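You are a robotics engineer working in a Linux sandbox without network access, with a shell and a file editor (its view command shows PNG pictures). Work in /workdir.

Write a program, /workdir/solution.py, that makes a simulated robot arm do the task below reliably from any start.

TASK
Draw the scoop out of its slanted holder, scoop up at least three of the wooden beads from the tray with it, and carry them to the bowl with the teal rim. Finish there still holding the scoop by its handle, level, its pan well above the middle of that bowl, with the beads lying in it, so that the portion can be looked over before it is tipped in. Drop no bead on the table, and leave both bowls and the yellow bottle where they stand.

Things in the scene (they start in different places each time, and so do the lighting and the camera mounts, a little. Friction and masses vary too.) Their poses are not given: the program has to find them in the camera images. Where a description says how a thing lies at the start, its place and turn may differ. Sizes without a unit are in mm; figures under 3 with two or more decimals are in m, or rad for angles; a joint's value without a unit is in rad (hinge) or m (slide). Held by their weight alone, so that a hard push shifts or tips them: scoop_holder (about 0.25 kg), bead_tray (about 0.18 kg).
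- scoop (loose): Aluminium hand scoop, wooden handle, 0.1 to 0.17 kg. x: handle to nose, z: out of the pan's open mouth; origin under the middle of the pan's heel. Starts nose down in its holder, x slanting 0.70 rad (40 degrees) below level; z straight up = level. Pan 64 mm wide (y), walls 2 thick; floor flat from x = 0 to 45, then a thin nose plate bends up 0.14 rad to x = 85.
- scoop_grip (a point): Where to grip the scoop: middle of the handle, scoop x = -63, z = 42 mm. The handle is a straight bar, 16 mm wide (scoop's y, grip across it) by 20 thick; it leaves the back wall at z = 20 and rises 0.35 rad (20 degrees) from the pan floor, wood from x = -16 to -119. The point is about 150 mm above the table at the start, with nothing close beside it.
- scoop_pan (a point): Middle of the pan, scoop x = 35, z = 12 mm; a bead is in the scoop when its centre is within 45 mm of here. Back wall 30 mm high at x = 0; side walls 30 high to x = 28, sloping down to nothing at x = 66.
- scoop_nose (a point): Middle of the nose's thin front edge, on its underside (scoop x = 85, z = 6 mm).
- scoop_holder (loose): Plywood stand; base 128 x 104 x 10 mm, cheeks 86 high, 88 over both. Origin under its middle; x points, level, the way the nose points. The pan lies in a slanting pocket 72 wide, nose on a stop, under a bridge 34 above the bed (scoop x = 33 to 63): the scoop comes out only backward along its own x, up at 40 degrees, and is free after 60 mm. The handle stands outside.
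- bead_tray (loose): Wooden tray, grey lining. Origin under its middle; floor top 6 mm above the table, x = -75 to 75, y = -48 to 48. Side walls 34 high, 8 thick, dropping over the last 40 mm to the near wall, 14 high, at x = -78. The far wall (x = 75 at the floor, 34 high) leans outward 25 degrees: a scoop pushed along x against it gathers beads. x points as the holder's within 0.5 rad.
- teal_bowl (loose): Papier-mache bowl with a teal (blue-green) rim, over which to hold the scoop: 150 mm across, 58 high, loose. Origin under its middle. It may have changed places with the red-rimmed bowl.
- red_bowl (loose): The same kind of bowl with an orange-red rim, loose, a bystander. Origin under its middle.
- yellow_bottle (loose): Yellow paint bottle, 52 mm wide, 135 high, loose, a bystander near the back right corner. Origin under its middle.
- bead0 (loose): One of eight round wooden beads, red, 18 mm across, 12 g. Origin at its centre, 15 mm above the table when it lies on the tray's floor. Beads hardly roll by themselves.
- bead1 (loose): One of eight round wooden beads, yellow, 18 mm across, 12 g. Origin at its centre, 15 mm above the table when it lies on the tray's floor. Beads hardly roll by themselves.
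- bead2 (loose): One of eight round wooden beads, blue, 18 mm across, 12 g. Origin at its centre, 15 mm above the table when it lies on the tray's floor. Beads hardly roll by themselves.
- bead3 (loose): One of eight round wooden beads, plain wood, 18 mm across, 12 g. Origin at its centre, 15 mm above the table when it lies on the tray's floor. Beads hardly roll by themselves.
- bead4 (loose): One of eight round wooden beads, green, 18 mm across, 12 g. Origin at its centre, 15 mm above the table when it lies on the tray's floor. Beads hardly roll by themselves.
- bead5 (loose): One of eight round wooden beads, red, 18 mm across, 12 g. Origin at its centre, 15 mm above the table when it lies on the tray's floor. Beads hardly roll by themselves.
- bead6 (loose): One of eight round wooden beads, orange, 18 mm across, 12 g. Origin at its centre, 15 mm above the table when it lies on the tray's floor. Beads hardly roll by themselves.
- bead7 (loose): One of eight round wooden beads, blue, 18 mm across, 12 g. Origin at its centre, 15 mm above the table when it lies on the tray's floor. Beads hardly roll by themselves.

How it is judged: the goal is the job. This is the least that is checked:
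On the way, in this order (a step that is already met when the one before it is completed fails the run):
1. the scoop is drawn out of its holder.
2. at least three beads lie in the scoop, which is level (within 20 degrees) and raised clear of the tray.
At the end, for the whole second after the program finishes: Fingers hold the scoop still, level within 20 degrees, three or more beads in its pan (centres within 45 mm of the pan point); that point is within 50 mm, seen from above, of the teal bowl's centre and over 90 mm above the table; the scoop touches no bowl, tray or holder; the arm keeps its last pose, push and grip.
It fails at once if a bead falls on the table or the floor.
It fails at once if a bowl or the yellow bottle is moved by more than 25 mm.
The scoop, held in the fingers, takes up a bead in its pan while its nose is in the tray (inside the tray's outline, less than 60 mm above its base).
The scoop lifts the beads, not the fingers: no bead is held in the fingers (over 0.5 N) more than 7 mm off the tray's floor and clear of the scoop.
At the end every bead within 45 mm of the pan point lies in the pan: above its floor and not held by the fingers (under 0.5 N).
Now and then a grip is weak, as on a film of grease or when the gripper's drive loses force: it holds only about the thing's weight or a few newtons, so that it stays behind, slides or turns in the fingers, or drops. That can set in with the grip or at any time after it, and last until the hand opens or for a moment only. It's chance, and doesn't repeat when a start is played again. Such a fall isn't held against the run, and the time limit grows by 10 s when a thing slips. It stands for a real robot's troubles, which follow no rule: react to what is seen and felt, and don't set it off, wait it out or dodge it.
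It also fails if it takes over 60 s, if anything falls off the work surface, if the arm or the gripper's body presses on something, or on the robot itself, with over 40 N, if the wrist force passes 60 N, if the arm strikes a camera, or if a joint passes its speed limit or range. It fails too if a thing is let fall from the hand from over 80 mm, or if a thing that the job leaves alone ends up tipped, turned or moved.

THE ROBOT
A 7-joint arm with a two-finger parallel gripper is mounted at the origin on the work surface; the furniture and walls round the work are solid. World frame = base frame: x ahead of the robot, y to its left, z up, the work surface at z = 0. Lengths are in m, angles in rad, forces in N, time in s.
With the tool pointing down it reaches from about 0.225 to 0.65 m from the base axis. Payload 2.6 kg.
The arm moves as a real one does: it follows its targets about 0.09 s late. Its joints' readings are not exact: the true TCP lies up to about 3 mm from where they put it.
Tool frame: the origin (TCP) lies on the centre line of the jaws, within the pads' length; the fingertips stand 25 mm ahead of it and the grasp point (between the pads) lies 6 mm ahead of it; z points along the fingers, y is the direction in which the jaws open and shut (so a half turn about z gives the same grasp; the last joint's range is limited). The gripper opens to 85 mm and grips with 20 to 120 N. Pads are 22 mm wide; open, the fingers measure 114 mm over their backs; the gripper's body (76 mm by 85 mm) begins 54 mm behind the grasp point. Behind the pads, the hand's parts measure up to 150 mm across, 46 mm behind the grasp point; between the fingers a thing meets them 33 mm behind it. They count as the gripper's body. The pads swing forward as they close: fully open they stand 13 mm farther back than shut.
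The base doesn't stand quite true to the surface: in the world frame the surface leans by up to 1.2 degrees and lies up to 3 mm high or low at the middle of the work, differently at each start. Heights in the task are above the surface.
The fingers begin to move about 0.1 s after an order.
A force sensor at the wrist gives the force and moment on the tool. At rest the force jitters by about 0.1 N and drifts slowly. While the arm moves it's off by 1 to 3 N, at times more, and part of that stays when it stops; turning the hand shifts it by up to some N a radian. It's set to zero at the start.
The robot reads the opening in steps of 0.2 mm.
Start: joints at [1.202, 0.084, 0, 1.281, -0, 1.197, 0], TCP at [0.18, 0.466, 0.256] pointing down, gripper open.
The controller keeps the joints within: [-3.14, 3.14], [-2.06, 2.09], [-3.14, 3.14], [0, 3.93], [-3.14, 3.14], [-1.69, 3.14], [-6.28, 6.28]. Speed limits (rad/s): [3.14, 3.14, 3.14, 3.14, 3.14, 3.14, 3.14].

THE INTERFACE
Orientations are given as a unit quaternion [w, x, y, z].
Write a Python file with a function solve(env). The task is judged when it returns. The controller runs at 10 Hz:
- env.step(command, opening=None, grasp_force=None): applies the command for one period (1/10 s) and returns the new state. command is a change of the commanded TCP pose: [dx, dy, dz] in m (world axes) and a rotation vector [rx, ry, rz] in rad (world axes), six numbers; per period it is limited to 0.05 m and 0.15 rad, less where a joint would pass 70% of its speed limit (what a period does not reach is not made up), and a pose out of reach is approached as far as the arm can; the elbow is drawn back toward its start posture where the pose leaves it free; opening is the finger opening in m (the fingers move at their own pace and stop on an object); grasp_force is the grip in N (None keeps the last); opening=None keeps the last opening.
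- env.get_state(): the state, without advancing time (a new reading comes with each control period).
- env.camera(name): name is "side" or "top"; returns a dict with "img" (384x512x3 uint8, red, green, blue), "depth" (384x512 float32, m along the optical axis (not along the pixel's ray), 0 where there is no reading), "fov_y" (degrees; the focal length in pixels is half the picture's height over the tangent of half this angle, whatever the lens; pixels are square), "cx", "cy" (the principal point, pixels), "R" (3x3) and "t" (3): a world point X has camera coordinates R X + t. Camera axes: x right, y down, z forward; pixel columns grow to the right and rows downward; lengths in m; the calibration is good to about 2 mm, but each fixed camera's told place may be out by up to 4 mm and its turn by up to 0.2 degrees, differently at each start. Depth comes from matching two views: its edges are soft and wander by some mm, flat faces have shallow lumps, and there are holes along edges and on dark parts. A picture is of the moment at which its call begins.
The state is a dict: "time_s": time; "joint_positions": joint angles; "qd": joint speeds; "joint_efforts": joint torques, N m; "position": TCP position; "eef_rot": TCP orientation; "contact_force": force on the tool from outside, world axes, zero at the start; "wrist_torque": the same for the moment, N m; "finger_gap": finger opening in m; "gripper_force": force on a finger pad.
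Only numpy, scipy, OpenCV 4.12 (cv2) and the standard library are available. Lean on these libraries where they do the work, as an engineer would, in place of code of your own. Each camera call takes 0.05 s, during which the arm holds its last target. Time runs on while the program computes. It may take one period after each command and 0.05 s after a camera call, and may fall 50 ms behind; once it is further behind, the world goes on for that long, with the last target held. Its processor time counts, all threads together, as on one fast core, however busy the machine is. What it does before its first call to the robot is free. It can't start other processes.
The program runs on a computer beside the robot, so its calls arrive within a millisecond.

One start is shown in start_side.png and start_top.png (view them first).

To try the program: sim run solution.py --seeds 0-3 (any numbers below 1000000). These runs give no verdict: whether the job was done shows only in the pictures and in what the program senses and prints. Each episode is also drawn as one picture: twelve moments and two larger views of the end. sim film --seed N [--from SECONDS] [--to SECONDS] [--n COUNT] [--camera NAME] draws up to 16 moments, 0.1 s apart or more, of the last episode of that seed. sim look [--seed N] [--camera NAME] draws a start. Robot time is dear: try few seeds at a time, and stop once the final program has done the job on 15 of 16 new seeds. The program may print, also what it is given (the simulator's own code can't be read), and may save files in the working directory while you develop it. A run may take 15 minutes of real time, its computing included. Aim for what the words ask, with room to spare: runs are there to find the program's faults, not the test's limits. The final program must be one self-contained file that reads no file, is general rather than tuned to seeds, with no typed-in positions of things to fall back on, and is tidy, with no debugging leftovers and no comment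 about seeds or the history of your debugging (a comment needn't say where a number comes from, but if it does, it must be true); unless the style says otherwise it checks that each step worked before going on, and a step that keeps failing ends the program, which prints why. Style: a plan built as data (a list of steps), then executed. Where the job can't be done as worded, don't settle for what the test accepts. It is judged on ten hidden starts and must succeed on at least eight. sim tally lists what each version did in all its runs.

View /workdir/start_side.png

View /workdir/start_top.png

```bash
cd /workdir; ls -la; sim --help; sim run --help; sim look --help; sim film --help; python3 -V; nproc
```

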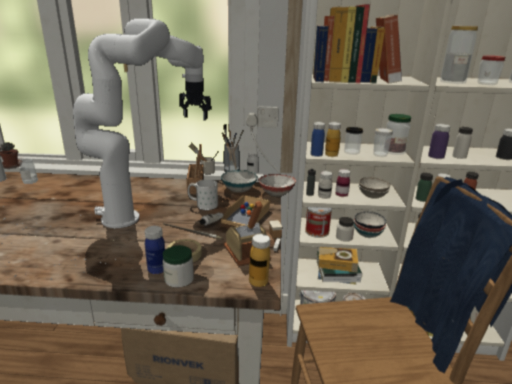

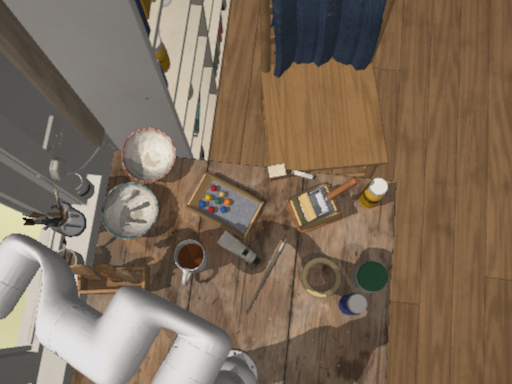

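```text
total 524
drwxr-xr-x  3 agent agent   4096 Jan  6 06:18 .
drwxr-xr-x 23 root  root    4096 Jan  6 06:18 ..
drwxr-xr-x  2 agent agent   4096 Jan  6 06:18 pics
-rw-r--r--  1 agent agent 234495 Jan  1  1970 start_side.png
-rw-r--r--  1 agent agent 284884 Jan  1  1970 start_top.png
usage: sim [-h] {run,look,film,tally} ...

positional arguments:
  {run,look,film,tally}

options:
  -h, --help            show this help message and exit
usage: sim run [-h] [--seeds SEEDS] [--film] program

positional arguments:
  program

options:
  -h, --help     show this help message and exit
  --seeds SEEDS
  --film
usage: sim look [-h] [--seed SEED] [--camera CAMERA]

options:
  -h, --help       show this help message and exit
  --seed SEED
  --camera CAMERA
usage: sim film [-h] [--seed SEED] [--from START] [--to STOP] [--n N]
                [--camera CAMERA]

options:
  -h, --help       show this help message and exit
  --seed SEED
  --from START
  --to STOP
  --n N
  --camera CAMERA
Python 3.13.15
4
```

```bash
cd /workdir; mkdir -p data; cat > grab.py <<'E'
import numpy as np, pickle, time, os
def solve(env):
    s=env.get_state(); print(s)
    d={'state':s}
    for n in ('top','side'):
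        d[n]=[env.camera(n) for _ in range(4)]
    k=len(os.listdir('/workdir/data'))
    pickle.dump(d,open(f'/workdir/data/g{k}.pkl','wb'))
    for n in ('top','side'):
        c=d[n][0]; print({k:v for k,v in c.items() if k not in('img','depth')}, -np.array(c['R']).T@c['t'])
E
sim run grab.py --seeds 0; ls data pics; sim tally
```

```text
seed 0: ran (1.7 s)
  peaks (forces smoothed over 0.04 s; joint_speed as a share of its limit): {'wrist_N': 0.01, 'joint_speed': 0.0}
  printed:
    {'time_s': 0.0, 'joint_positions': array([1.20199685e+00, 8.37992591e-02, 6.06958138e-06, 1.28090152e+00,
           1.82592990e-08, 1.19709091e+00, 5.98075910e-06]), 'qd': array([-6.32619222e-04, -5.24976473e-04, -7.40202494e-04,  7.02666796e-04,
            3.90733626e-04,  2.10471493e-03,  6.74987876e-05]), 'joint_efforts': array([-1.02431183e-01, -2.19077260e+01, -1.44003003e-01,  1.61879687e+01,
            7.22742385e-02, -1.60830089e+00,  4.74404692e-03]), 'position': array([0.18024416, 0.46637902, 0.2562977 ]), 'eef_rot': array([-3.42458867e-06,  8.24771433e-01,  5.65466254e-01,  4.53069253e-06]), 'contact_force': array([0., 0., 0.]), 'wrist_torque': array([-0.00367131, -0.00237474, -0.00552223]), 'gripper_force': 0.0, 'finger_gap': 0.08541}
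    {'fov_y': 40.48503226969552, 'cx': 255.9885094370485, 'cy': 197.97696657835752, 'R': array([[-0.00270917, -0.99994814, -0.00981714],
           [-0.97624528,  0.00477161, -0.21661576],
           [ 0.21665137,  0.00899709, -0.97620758]]), 't': array([-0.00533974,  0.46682192,  1.3269131 ])} [ 0.16824068 -0.01950531  1.39641119]
    {'fov_y': 51.09605955492693, 'cx': 250.53466511595613, 'cy': 195.33955789792907, 'R': array([[ 0.9983557 ,  0.05392376, -0.01944549],
           [ 0.00437115, -0.4098558 , -0.91213985],
           [-0.05715586,  0.91055502, -0.40941759]]), 't': array([-0.43034171,  0.09122342,  1.4086935 ])} [ 0.50975043 -1.22209885  0.6515842 ]
1 run
data:
g0.pkl

pics:
version 1, grab.py: 1 runs, on seeds 0; peak wrist force 0 N, highest fall 0 mm, largest shift of a thing to be left alone 0 mm
The program as it stands hasn't run.
```

```bash
cd /workdir; sim run grab.py --seeds 1-7 | grep -E "seed|\} \["| cut -c1-200; ls data pics; python3 -c "import matplotlib" ; cat > viz.py <<'E'
import numpy as np, pickle, cv2, sys
def cloud(c,depth=None):
    d=c['depth'] if depth is None else depth
    h,w=d.shape; f=h/2/np.tan(np.radians(c['fov_y'])/2)
    u,v=np.meshgrid(np.arange(w),np.arange(h))
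    P=np.stack([(u-c['cx'])/f*d,(v-c['cy'])/f*d,d],-1)
    return (P-c['t'])@c['R']
if __name__=='__main__':
  rows=[]
  for k in range(8):
    d=pickle.load(open(f'data/g{k}.pkl','rb'))
    c=d['top'][0]
    im=c['img'][100:340,80:420,::-1]
    rows.append(cv2.resize(im,None,fx=2.5,fy=2.5,interpolation=cv2.INTER_CUBIC))
  cv2.imwrite('a.png',np.vstack([np.hstack(rows[0:2]),np.hstack(rows[2:4])]))
  cv2.imwrite('b.png',np.vstack([np.hstack(rows[4:6]),np.hstack(rows[6:8])]))
E
python3 viz.py
```

View /workdir/a.png

View /workdir/b.png

```text
seed 1: ran (1.7 s)
           [ 0.17659687, -0.0091246 , -0.98424097]]), 't': array([-0.01840658,  0.43676072,  1.33861983])} [ 0.19307173 -0.01388199  1.39482342]
           [-0.07711044,  0.89069238, -0.44801905]]), 't': array([-0.43040011,  0.06478207,  1.42504713])} [ 0.53840533 -1.20881969  0.68489047]
seed 2: ran (1.7 s)
           [ 0.21428474,  0.01574215, -0.97664438]]), 't': array([-0.00765356,  0.44982239,  1.35106229])} [ 0.14954082 -0.04162994  1.41551142]
           [-0.05910241,  0.91254656, -0.40467973]]), 't': array([-0.44764482,  0.10338823,  1.41761131])} [ 0.52921361 -1.22517184  0.66301114]
seed 3: ran (1.7 s)
           [ 0.21914782,  0.00945704, -0.97564584]]), 't': array([-0.02557979,  0.44602515,  1.33946057])} [ 0.14204173 -0.03063705  1.4045045 ]
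           [-0.03628352,  0.90291843, -0.42827773]]), 't': array([-0.44935833,  0.04965057,  1.40850006])} [ 0.495849   -1.22307326  0.66819614]
seed 4: ran (1.7 s)
           [ 0.20706623, -0.01281621, -0.97824298]]), 't': array([0.00341331, 0.47362868, 1.32470544])} [ 0.18812696 -0.01200313  1.39414649]
           [-0.0557907 ,  0.89899319, -0.43439456]]), 't': array([-0.44946305,  0.08214801,  1.41328386])} [ 0.52427256 -1.20517809  0.69196869]
seed 5: ran (1.7 s)
           [ 0.22293768,  0.01260673, -0.97475118]]), 't': array([-0.00612134,  0.45885429,  1.34883318])} [ 0.14610729 -0.040717    1.41666173]
           [-0.07853811,  0.91194758, -0.40271997]]), 't': array([-0.4300939 ,  0.08931235,  1.42598703])} [ 0.5393477  -1.23089469  0.64838166]
seed 6: ran (1.7 s)
           [ 0.19302655,  0.00922299, -0.98115019]]), 't': array([-0.05270369,  0.4437144 ,  1.36318377])} [ 0.17448964 -0.04052647  1.42332045]
           [-0.05867418,  0.90254889, -0.42657103]]), 't': array([-0.44155942,  0.08600809,  1.42642993])} [ 0.52295044 -1.22408751  0.6820609 ]
seed 7: ran (1.7 s)
           [ 0.20845234, -0.01135305, -0.97796663]]), 't': array([-0.03653789,  0.4447958 ,  1.3217602 ])} [ 0.15883725 -0.02793983  1.38571947]
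           [-0.05380526,  0.91777343, -0.39344241]]), 't': array([-0.43453679,  0.0712276 ,  1.42104423])} [ 0.50574714 -1.2454062   0.63753079]
data:
g0.pkl
g1.pkl
g2.pkl
g3.pkl
g4.pkl
g5.pkl
g6.pkl
g7.pkl

pics:
Traceback (most recent call last):
  File "<string>", line 1, in <module>
    import matplotlib
ModuleNotFoundError: No module named 'matplotlib'
```

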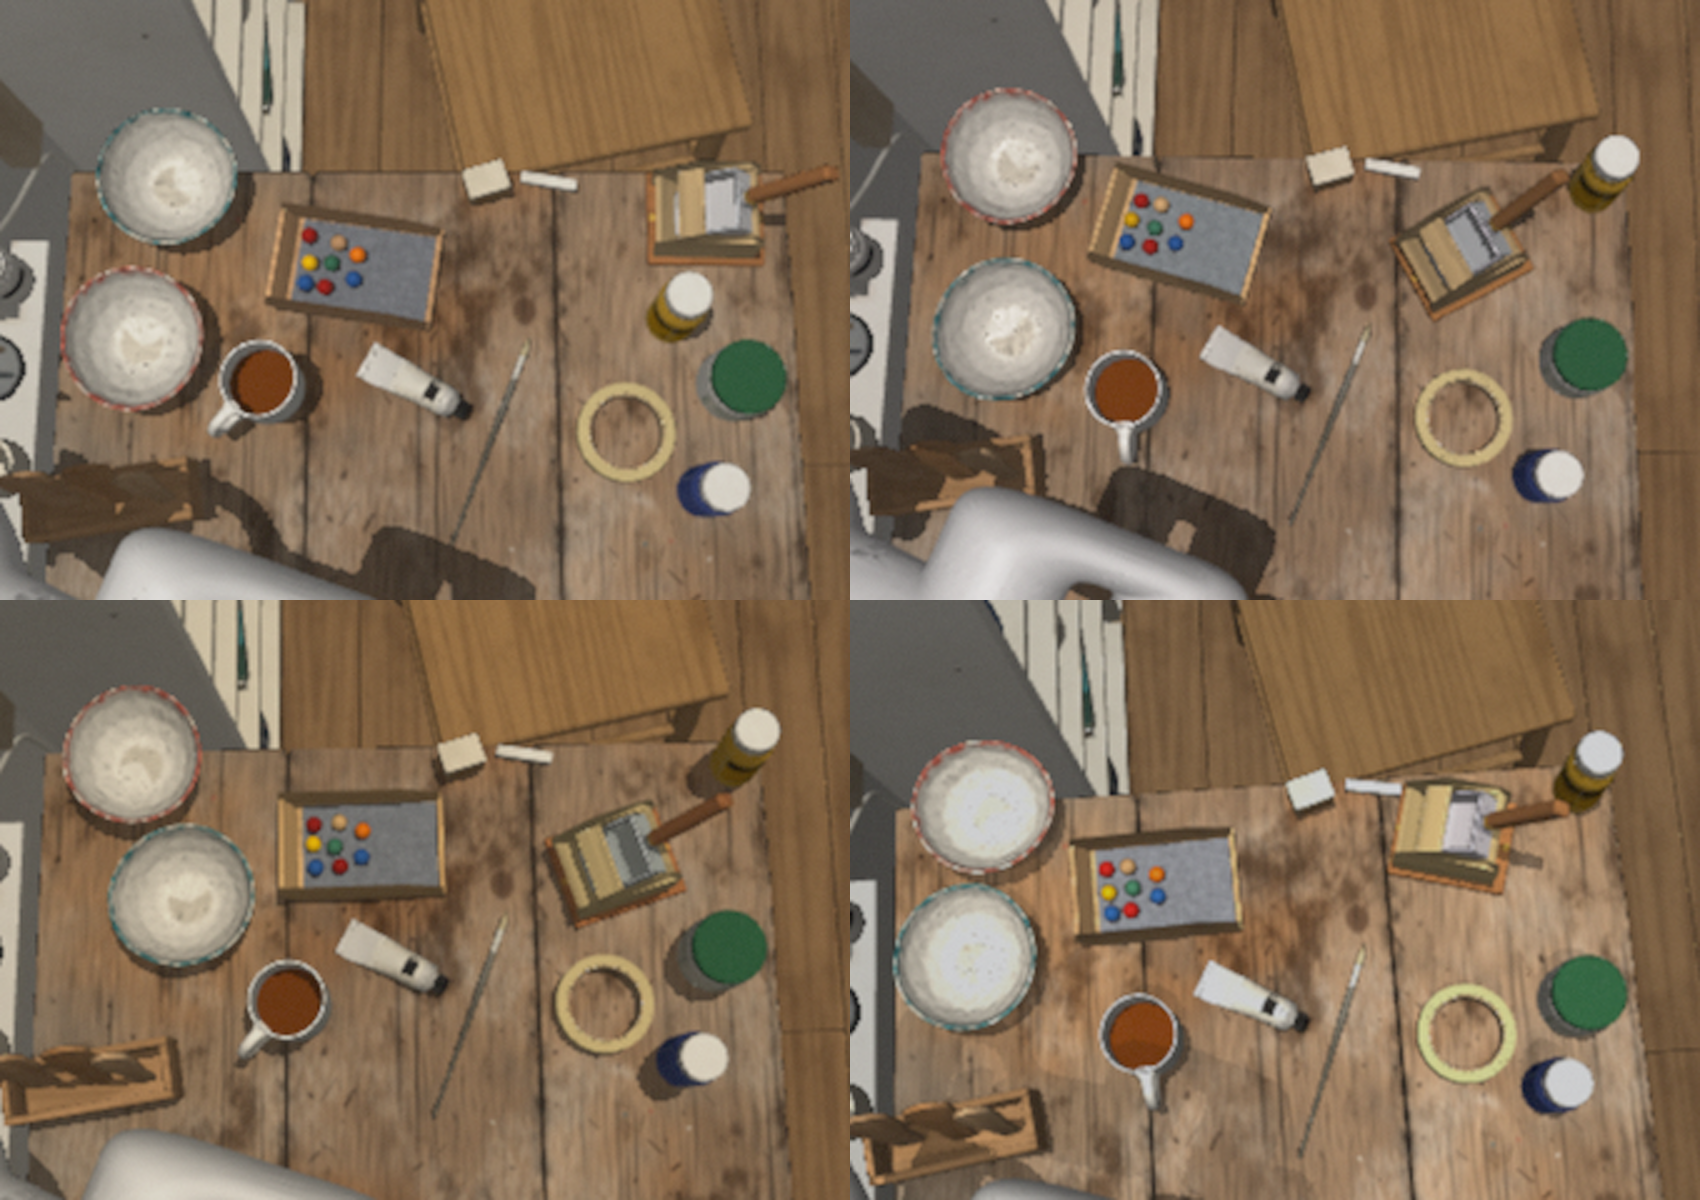

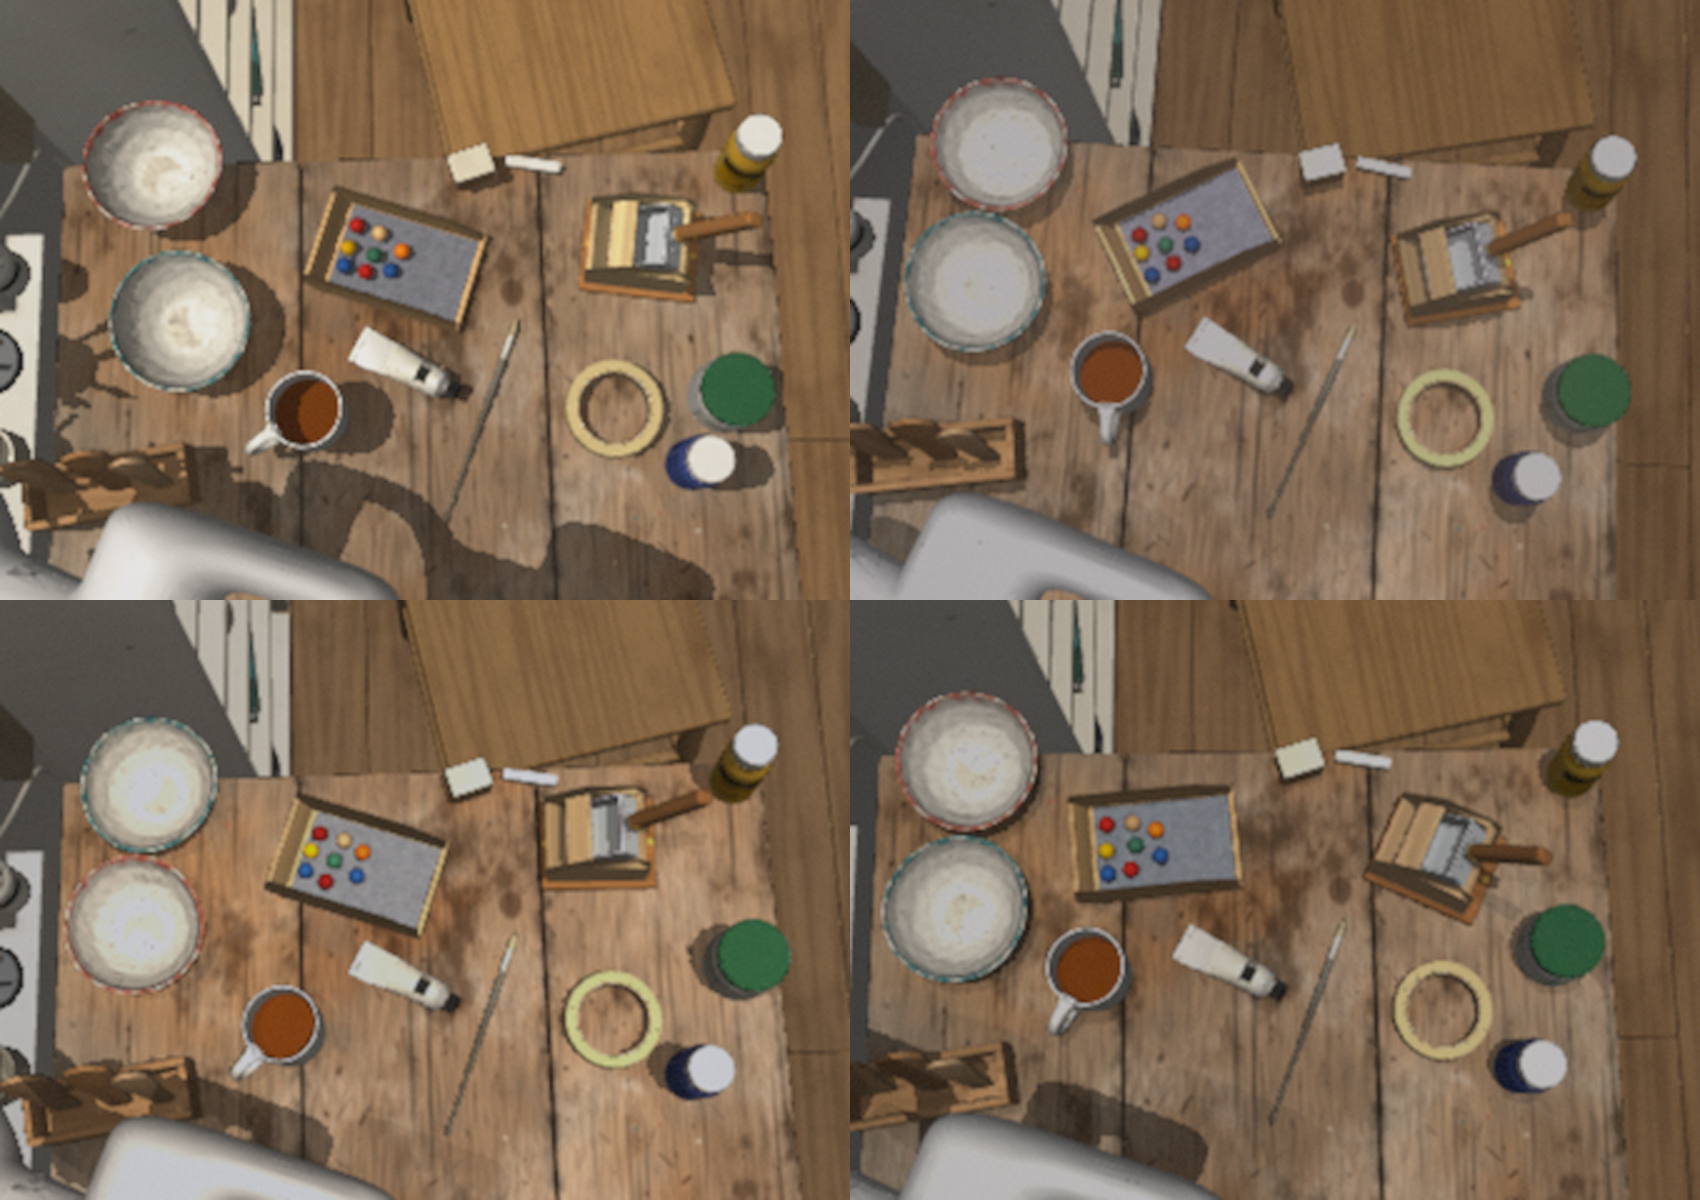

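```bash
cd /workdir; cat > v2.py <<'E'
from viz import *
rows=[]
for k in (0,3):
    d=pickle.load(open(f'data/g{k}.pkl','rb'))
    cs=d['top']; D=np.array([c['depth'] for c in cs]); 
    print('temporal std',np.median(D.std(0)[150:300,120:380]), (D==0).mean())
    P=cloud(cs[0]); z=P[...,2]
    im=cv2.applyColorMap(np.clip((z+0.02)/0.2*255,0,255).astype(np.uint8),cv2.COLORMAP_TURBO); im[cs[0]['depth']==0]=0
    a=cv2.resize(im[130:280,100:420],None,fx=3,fy=3,interpolation=cv2.INTER_NEAREST)
    cs=d['side'];P=cloud(cs[0]); z=P[...,2]
    im=cv2.applyColorMap(np.clip((z+0.02)/0.2*255,0,255).astype(np.uint8),cv2.COLORMAP_TURBO); im[cs[0]['depth']==0]=0
    b=cv2.resize(im[160:310,160:320],None,fx=3,fy=3,interpolation=cv2.INTER_NEAREST)
    c=cv2.resize(cs[0]['img'][160:310,160:320,::-1],None,fx=3,fy=3,interpolation=cv2.INTER_CUBIC)
    rows.append(np.hstack([a,b,c]))
cv2.imwrite('a.png',np.vstack(rows))
rows=[]
for k in (0,1,3,5,6,7):
    d=pickle.load(open(f'data/g{k}.pkl','rb'))
    im=np.mean([c['img'] for c in d['top']],0).astype(np.uint8)
    rows.append(cv2.resize(im[150:240,285:425,::-1],None,fx=6,fy=6,interpolation=cv2.INTER_CUBIC))
cv2.imwrite('b.png',np.vstack([np.hstack(rows[i:i+2]) for i in (0,2,4)]))
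E
python3 v2.py
```

View /workdir/a.png

View /workdir/b.png

```text
temporal std 0.0027809376 0.062222798665364586
temporal std 0.0028315568 0.057177225748697914
```

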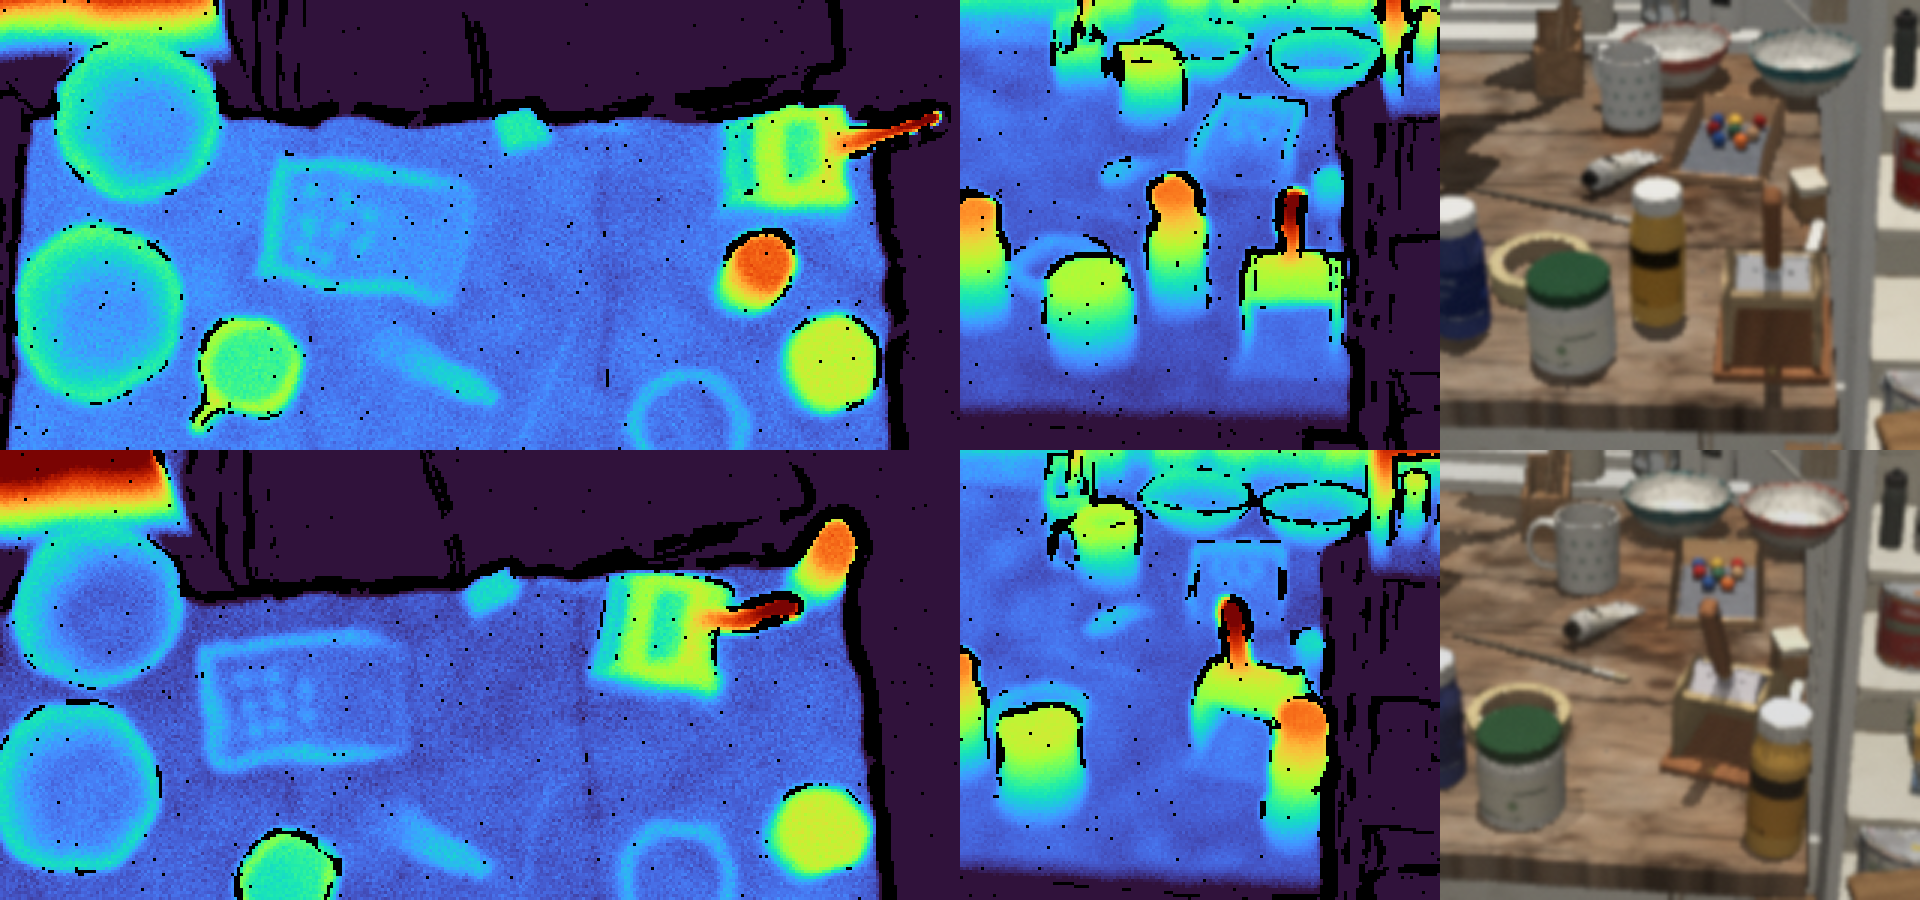

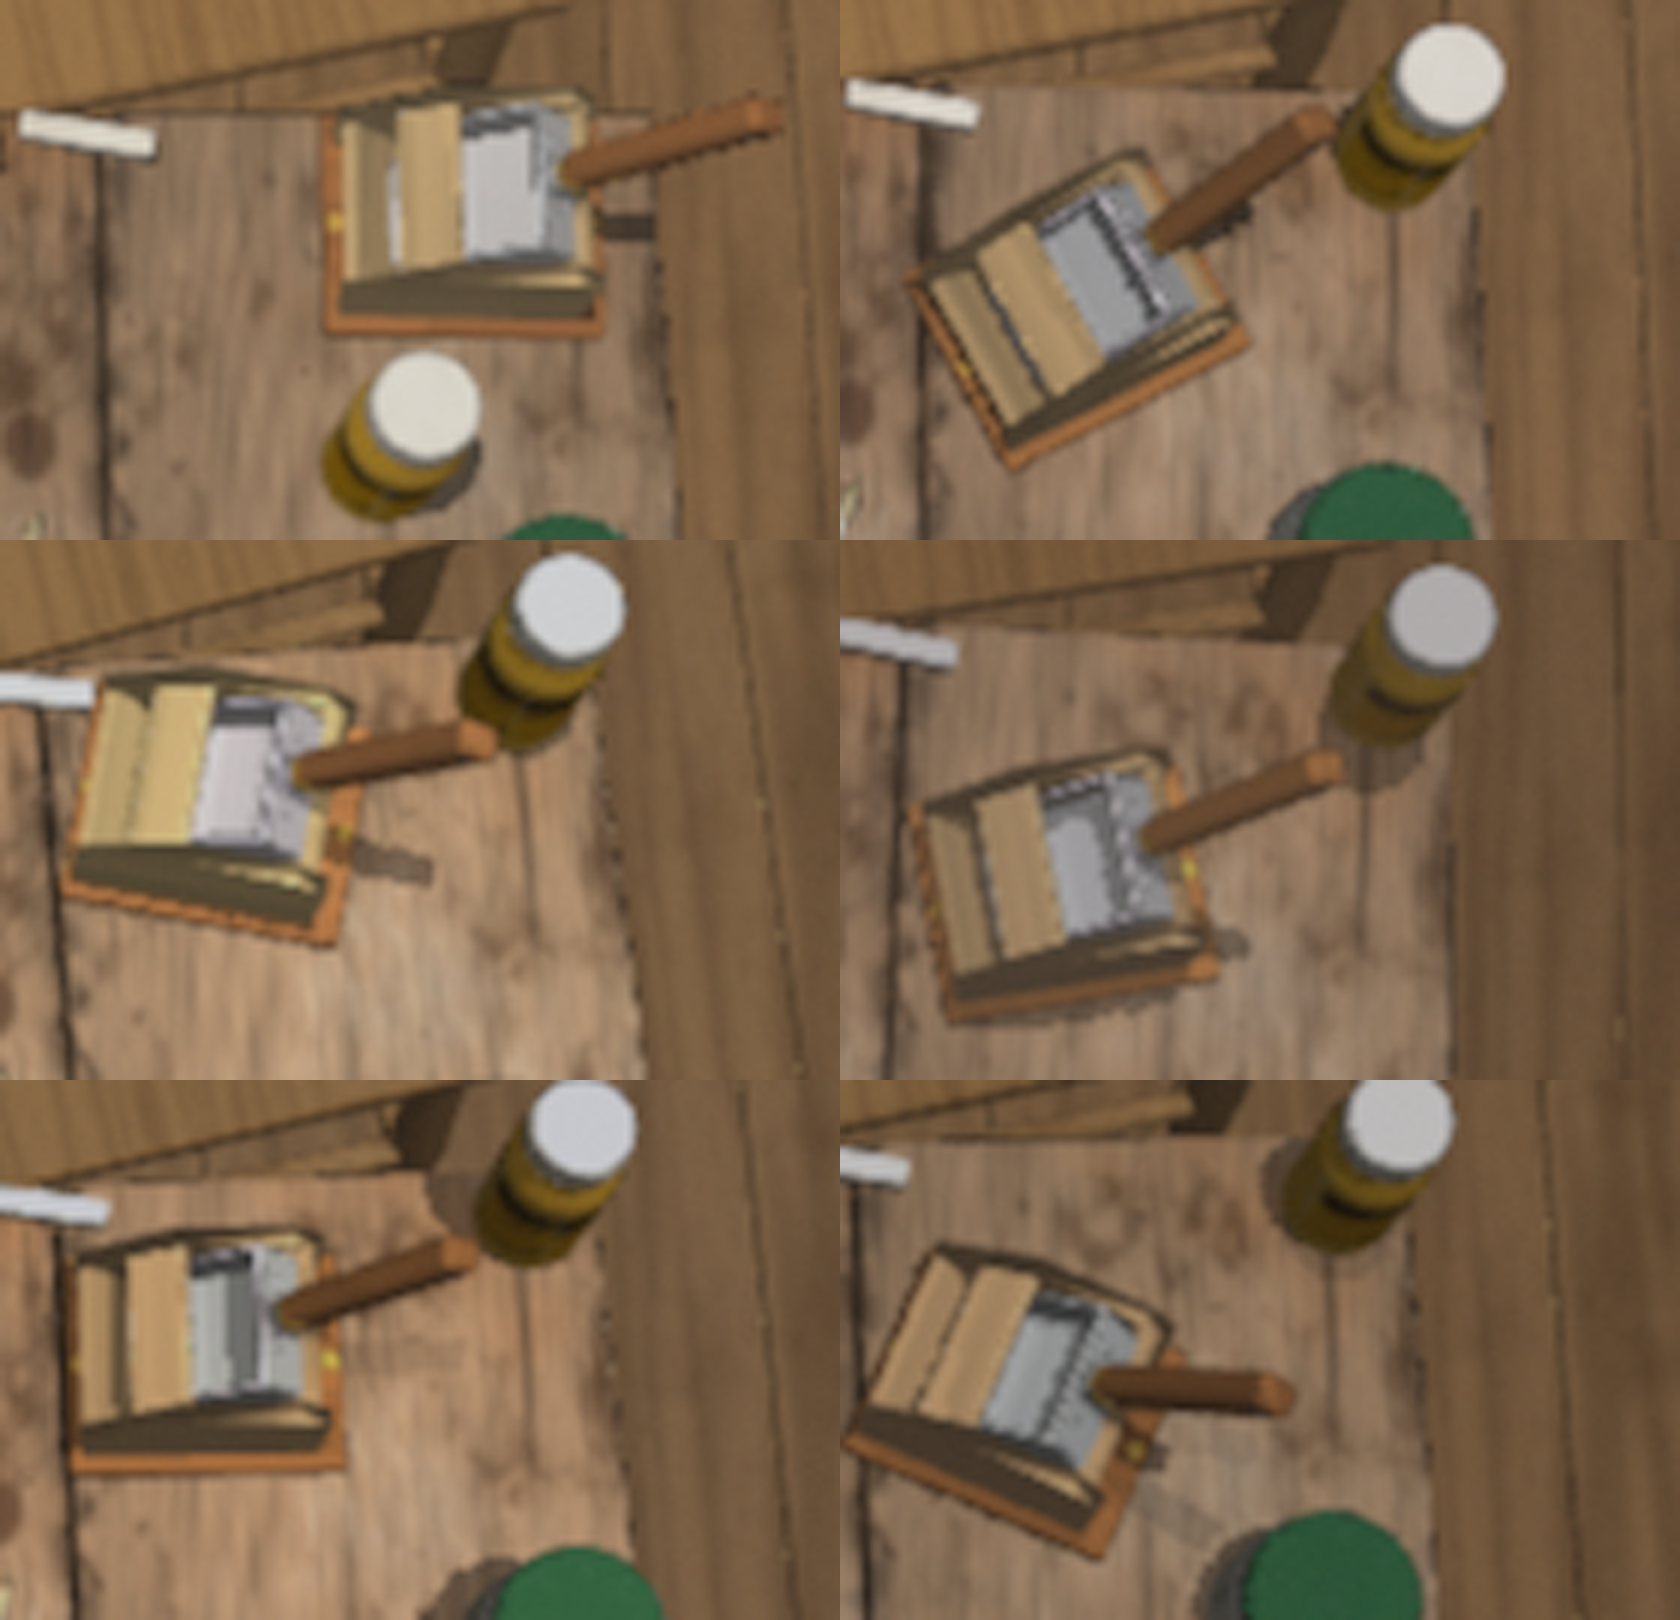

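```bash
cd /workdir; cat > v3.py <<'E'
from viz import *
def avg(cs):
    D=np.array([c['depth'] for c in cs]); n=(D>0).sum(0)
    c=dict(cs[0]); c['depth']=np.where(n>=2,D.sum(0)/np.maximum(n,1),0); c['img']=np.mean([k['img'] for k in cs],0).astype(np.uint8); return c
def plane(P):
    m=(abs(P[...,2])<0.025)&(P[...,0]>0.1)&(P[...,0]<0.6)&(abs(P[...,1])<0.38)
    Q=P[m]; A=np.c_[Q[:,0]-0.45,Q[:,1],np.ones(len(Q))]; w=np.ones(len(Q),bool)
    for t in (0.01,0.006,0.004,0.004,0.004):
        p=np.linalg.lstsq(A[w],Q[w,2],rcond=None)[0]; r=Q[:,2]-A@p; w=abs(r)<t
    return p,r[w].std()
def proj(c,X):
    f=192/np.tan(np.radians(c['fov_y'])/2); Y=X@c['R'].T+c['t']
    return Y[...,:2]/Y[...,2:]*f+[c['cx'],c['cy']]
if __name__=='__main__':
  rows=[];r2=[]
  for k in range(8):
    d=pickle.load(open(f'data/g{k}.pkl','rb'))
    t=avg(d['top']); s=avg(d['side'])
    p,sd=plane(cloud(t)); p2,sd2=plane(cloud(s)); print(k,np.round(p*1000,1),round(sd*1000,1),np.round(p2*1000,1),round(sd2*1000,1))
    X,Y=np.meshgrid(np.arange(0.62,0.38,-0.0005),np.arange(0.22,-0.06,-0.0005),indexing='ij')
    uv=proj(t,np.stack([X,Y,p[0]*(X-.45)+p[1]*Y+p[2]+0.006],-1)).astype(np.float32)
    rows.append(cv2.remap(t['img'][...,::-1],uv[...,0],uv[...,1],cv2.INTER_CUBIC))
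    r2.append(cv2.resize(s['img'][170:300,210:320,::-1],None,fx=4,fy=4,interpolation=cv2.INTER_CUBIC))
  cv2.imwrite('a.png',np.vstack([np.hstack(rows[:3]),np.hstack(rows[3:6])]))
  cv2.imwrite('b.png',np.vstack([np.hstack(r2[:4]),np.hstack(r2[4:])]))
E
python3 v3.py
```

View /workdir/a.png

View /workdir/b.png

```text
0 [ 1.2 12.3  9.7] 1.9 [ 0.1 13.6  2.9] 1.9
1 [22.   5.6 -3.3] 2.0 [25.   4.2 -3.9] 1.8
2 [-13.2   1.7  -0.9] 1.9 [-14.1  -2.4   1.8] 1.7
3 [-11.8  -2.3   1.3] 2.0 [-15.   -0.7   1.2] 1.8
4 [ 9.3 16.4  5. ] 1.9 [ 5.7 16.7  0.1] 1.8
5 [-8.8  3.6  3.7] 2.0 [-11.1   2.7   3.5] 1.7
6 [-3.  17.4  1. ] 2.0 [-2.2 18.8  2.8] 1.8
7 [13.4 19.8  1. ] 1.9 [15.6 17.3  1.5] 1.8
```

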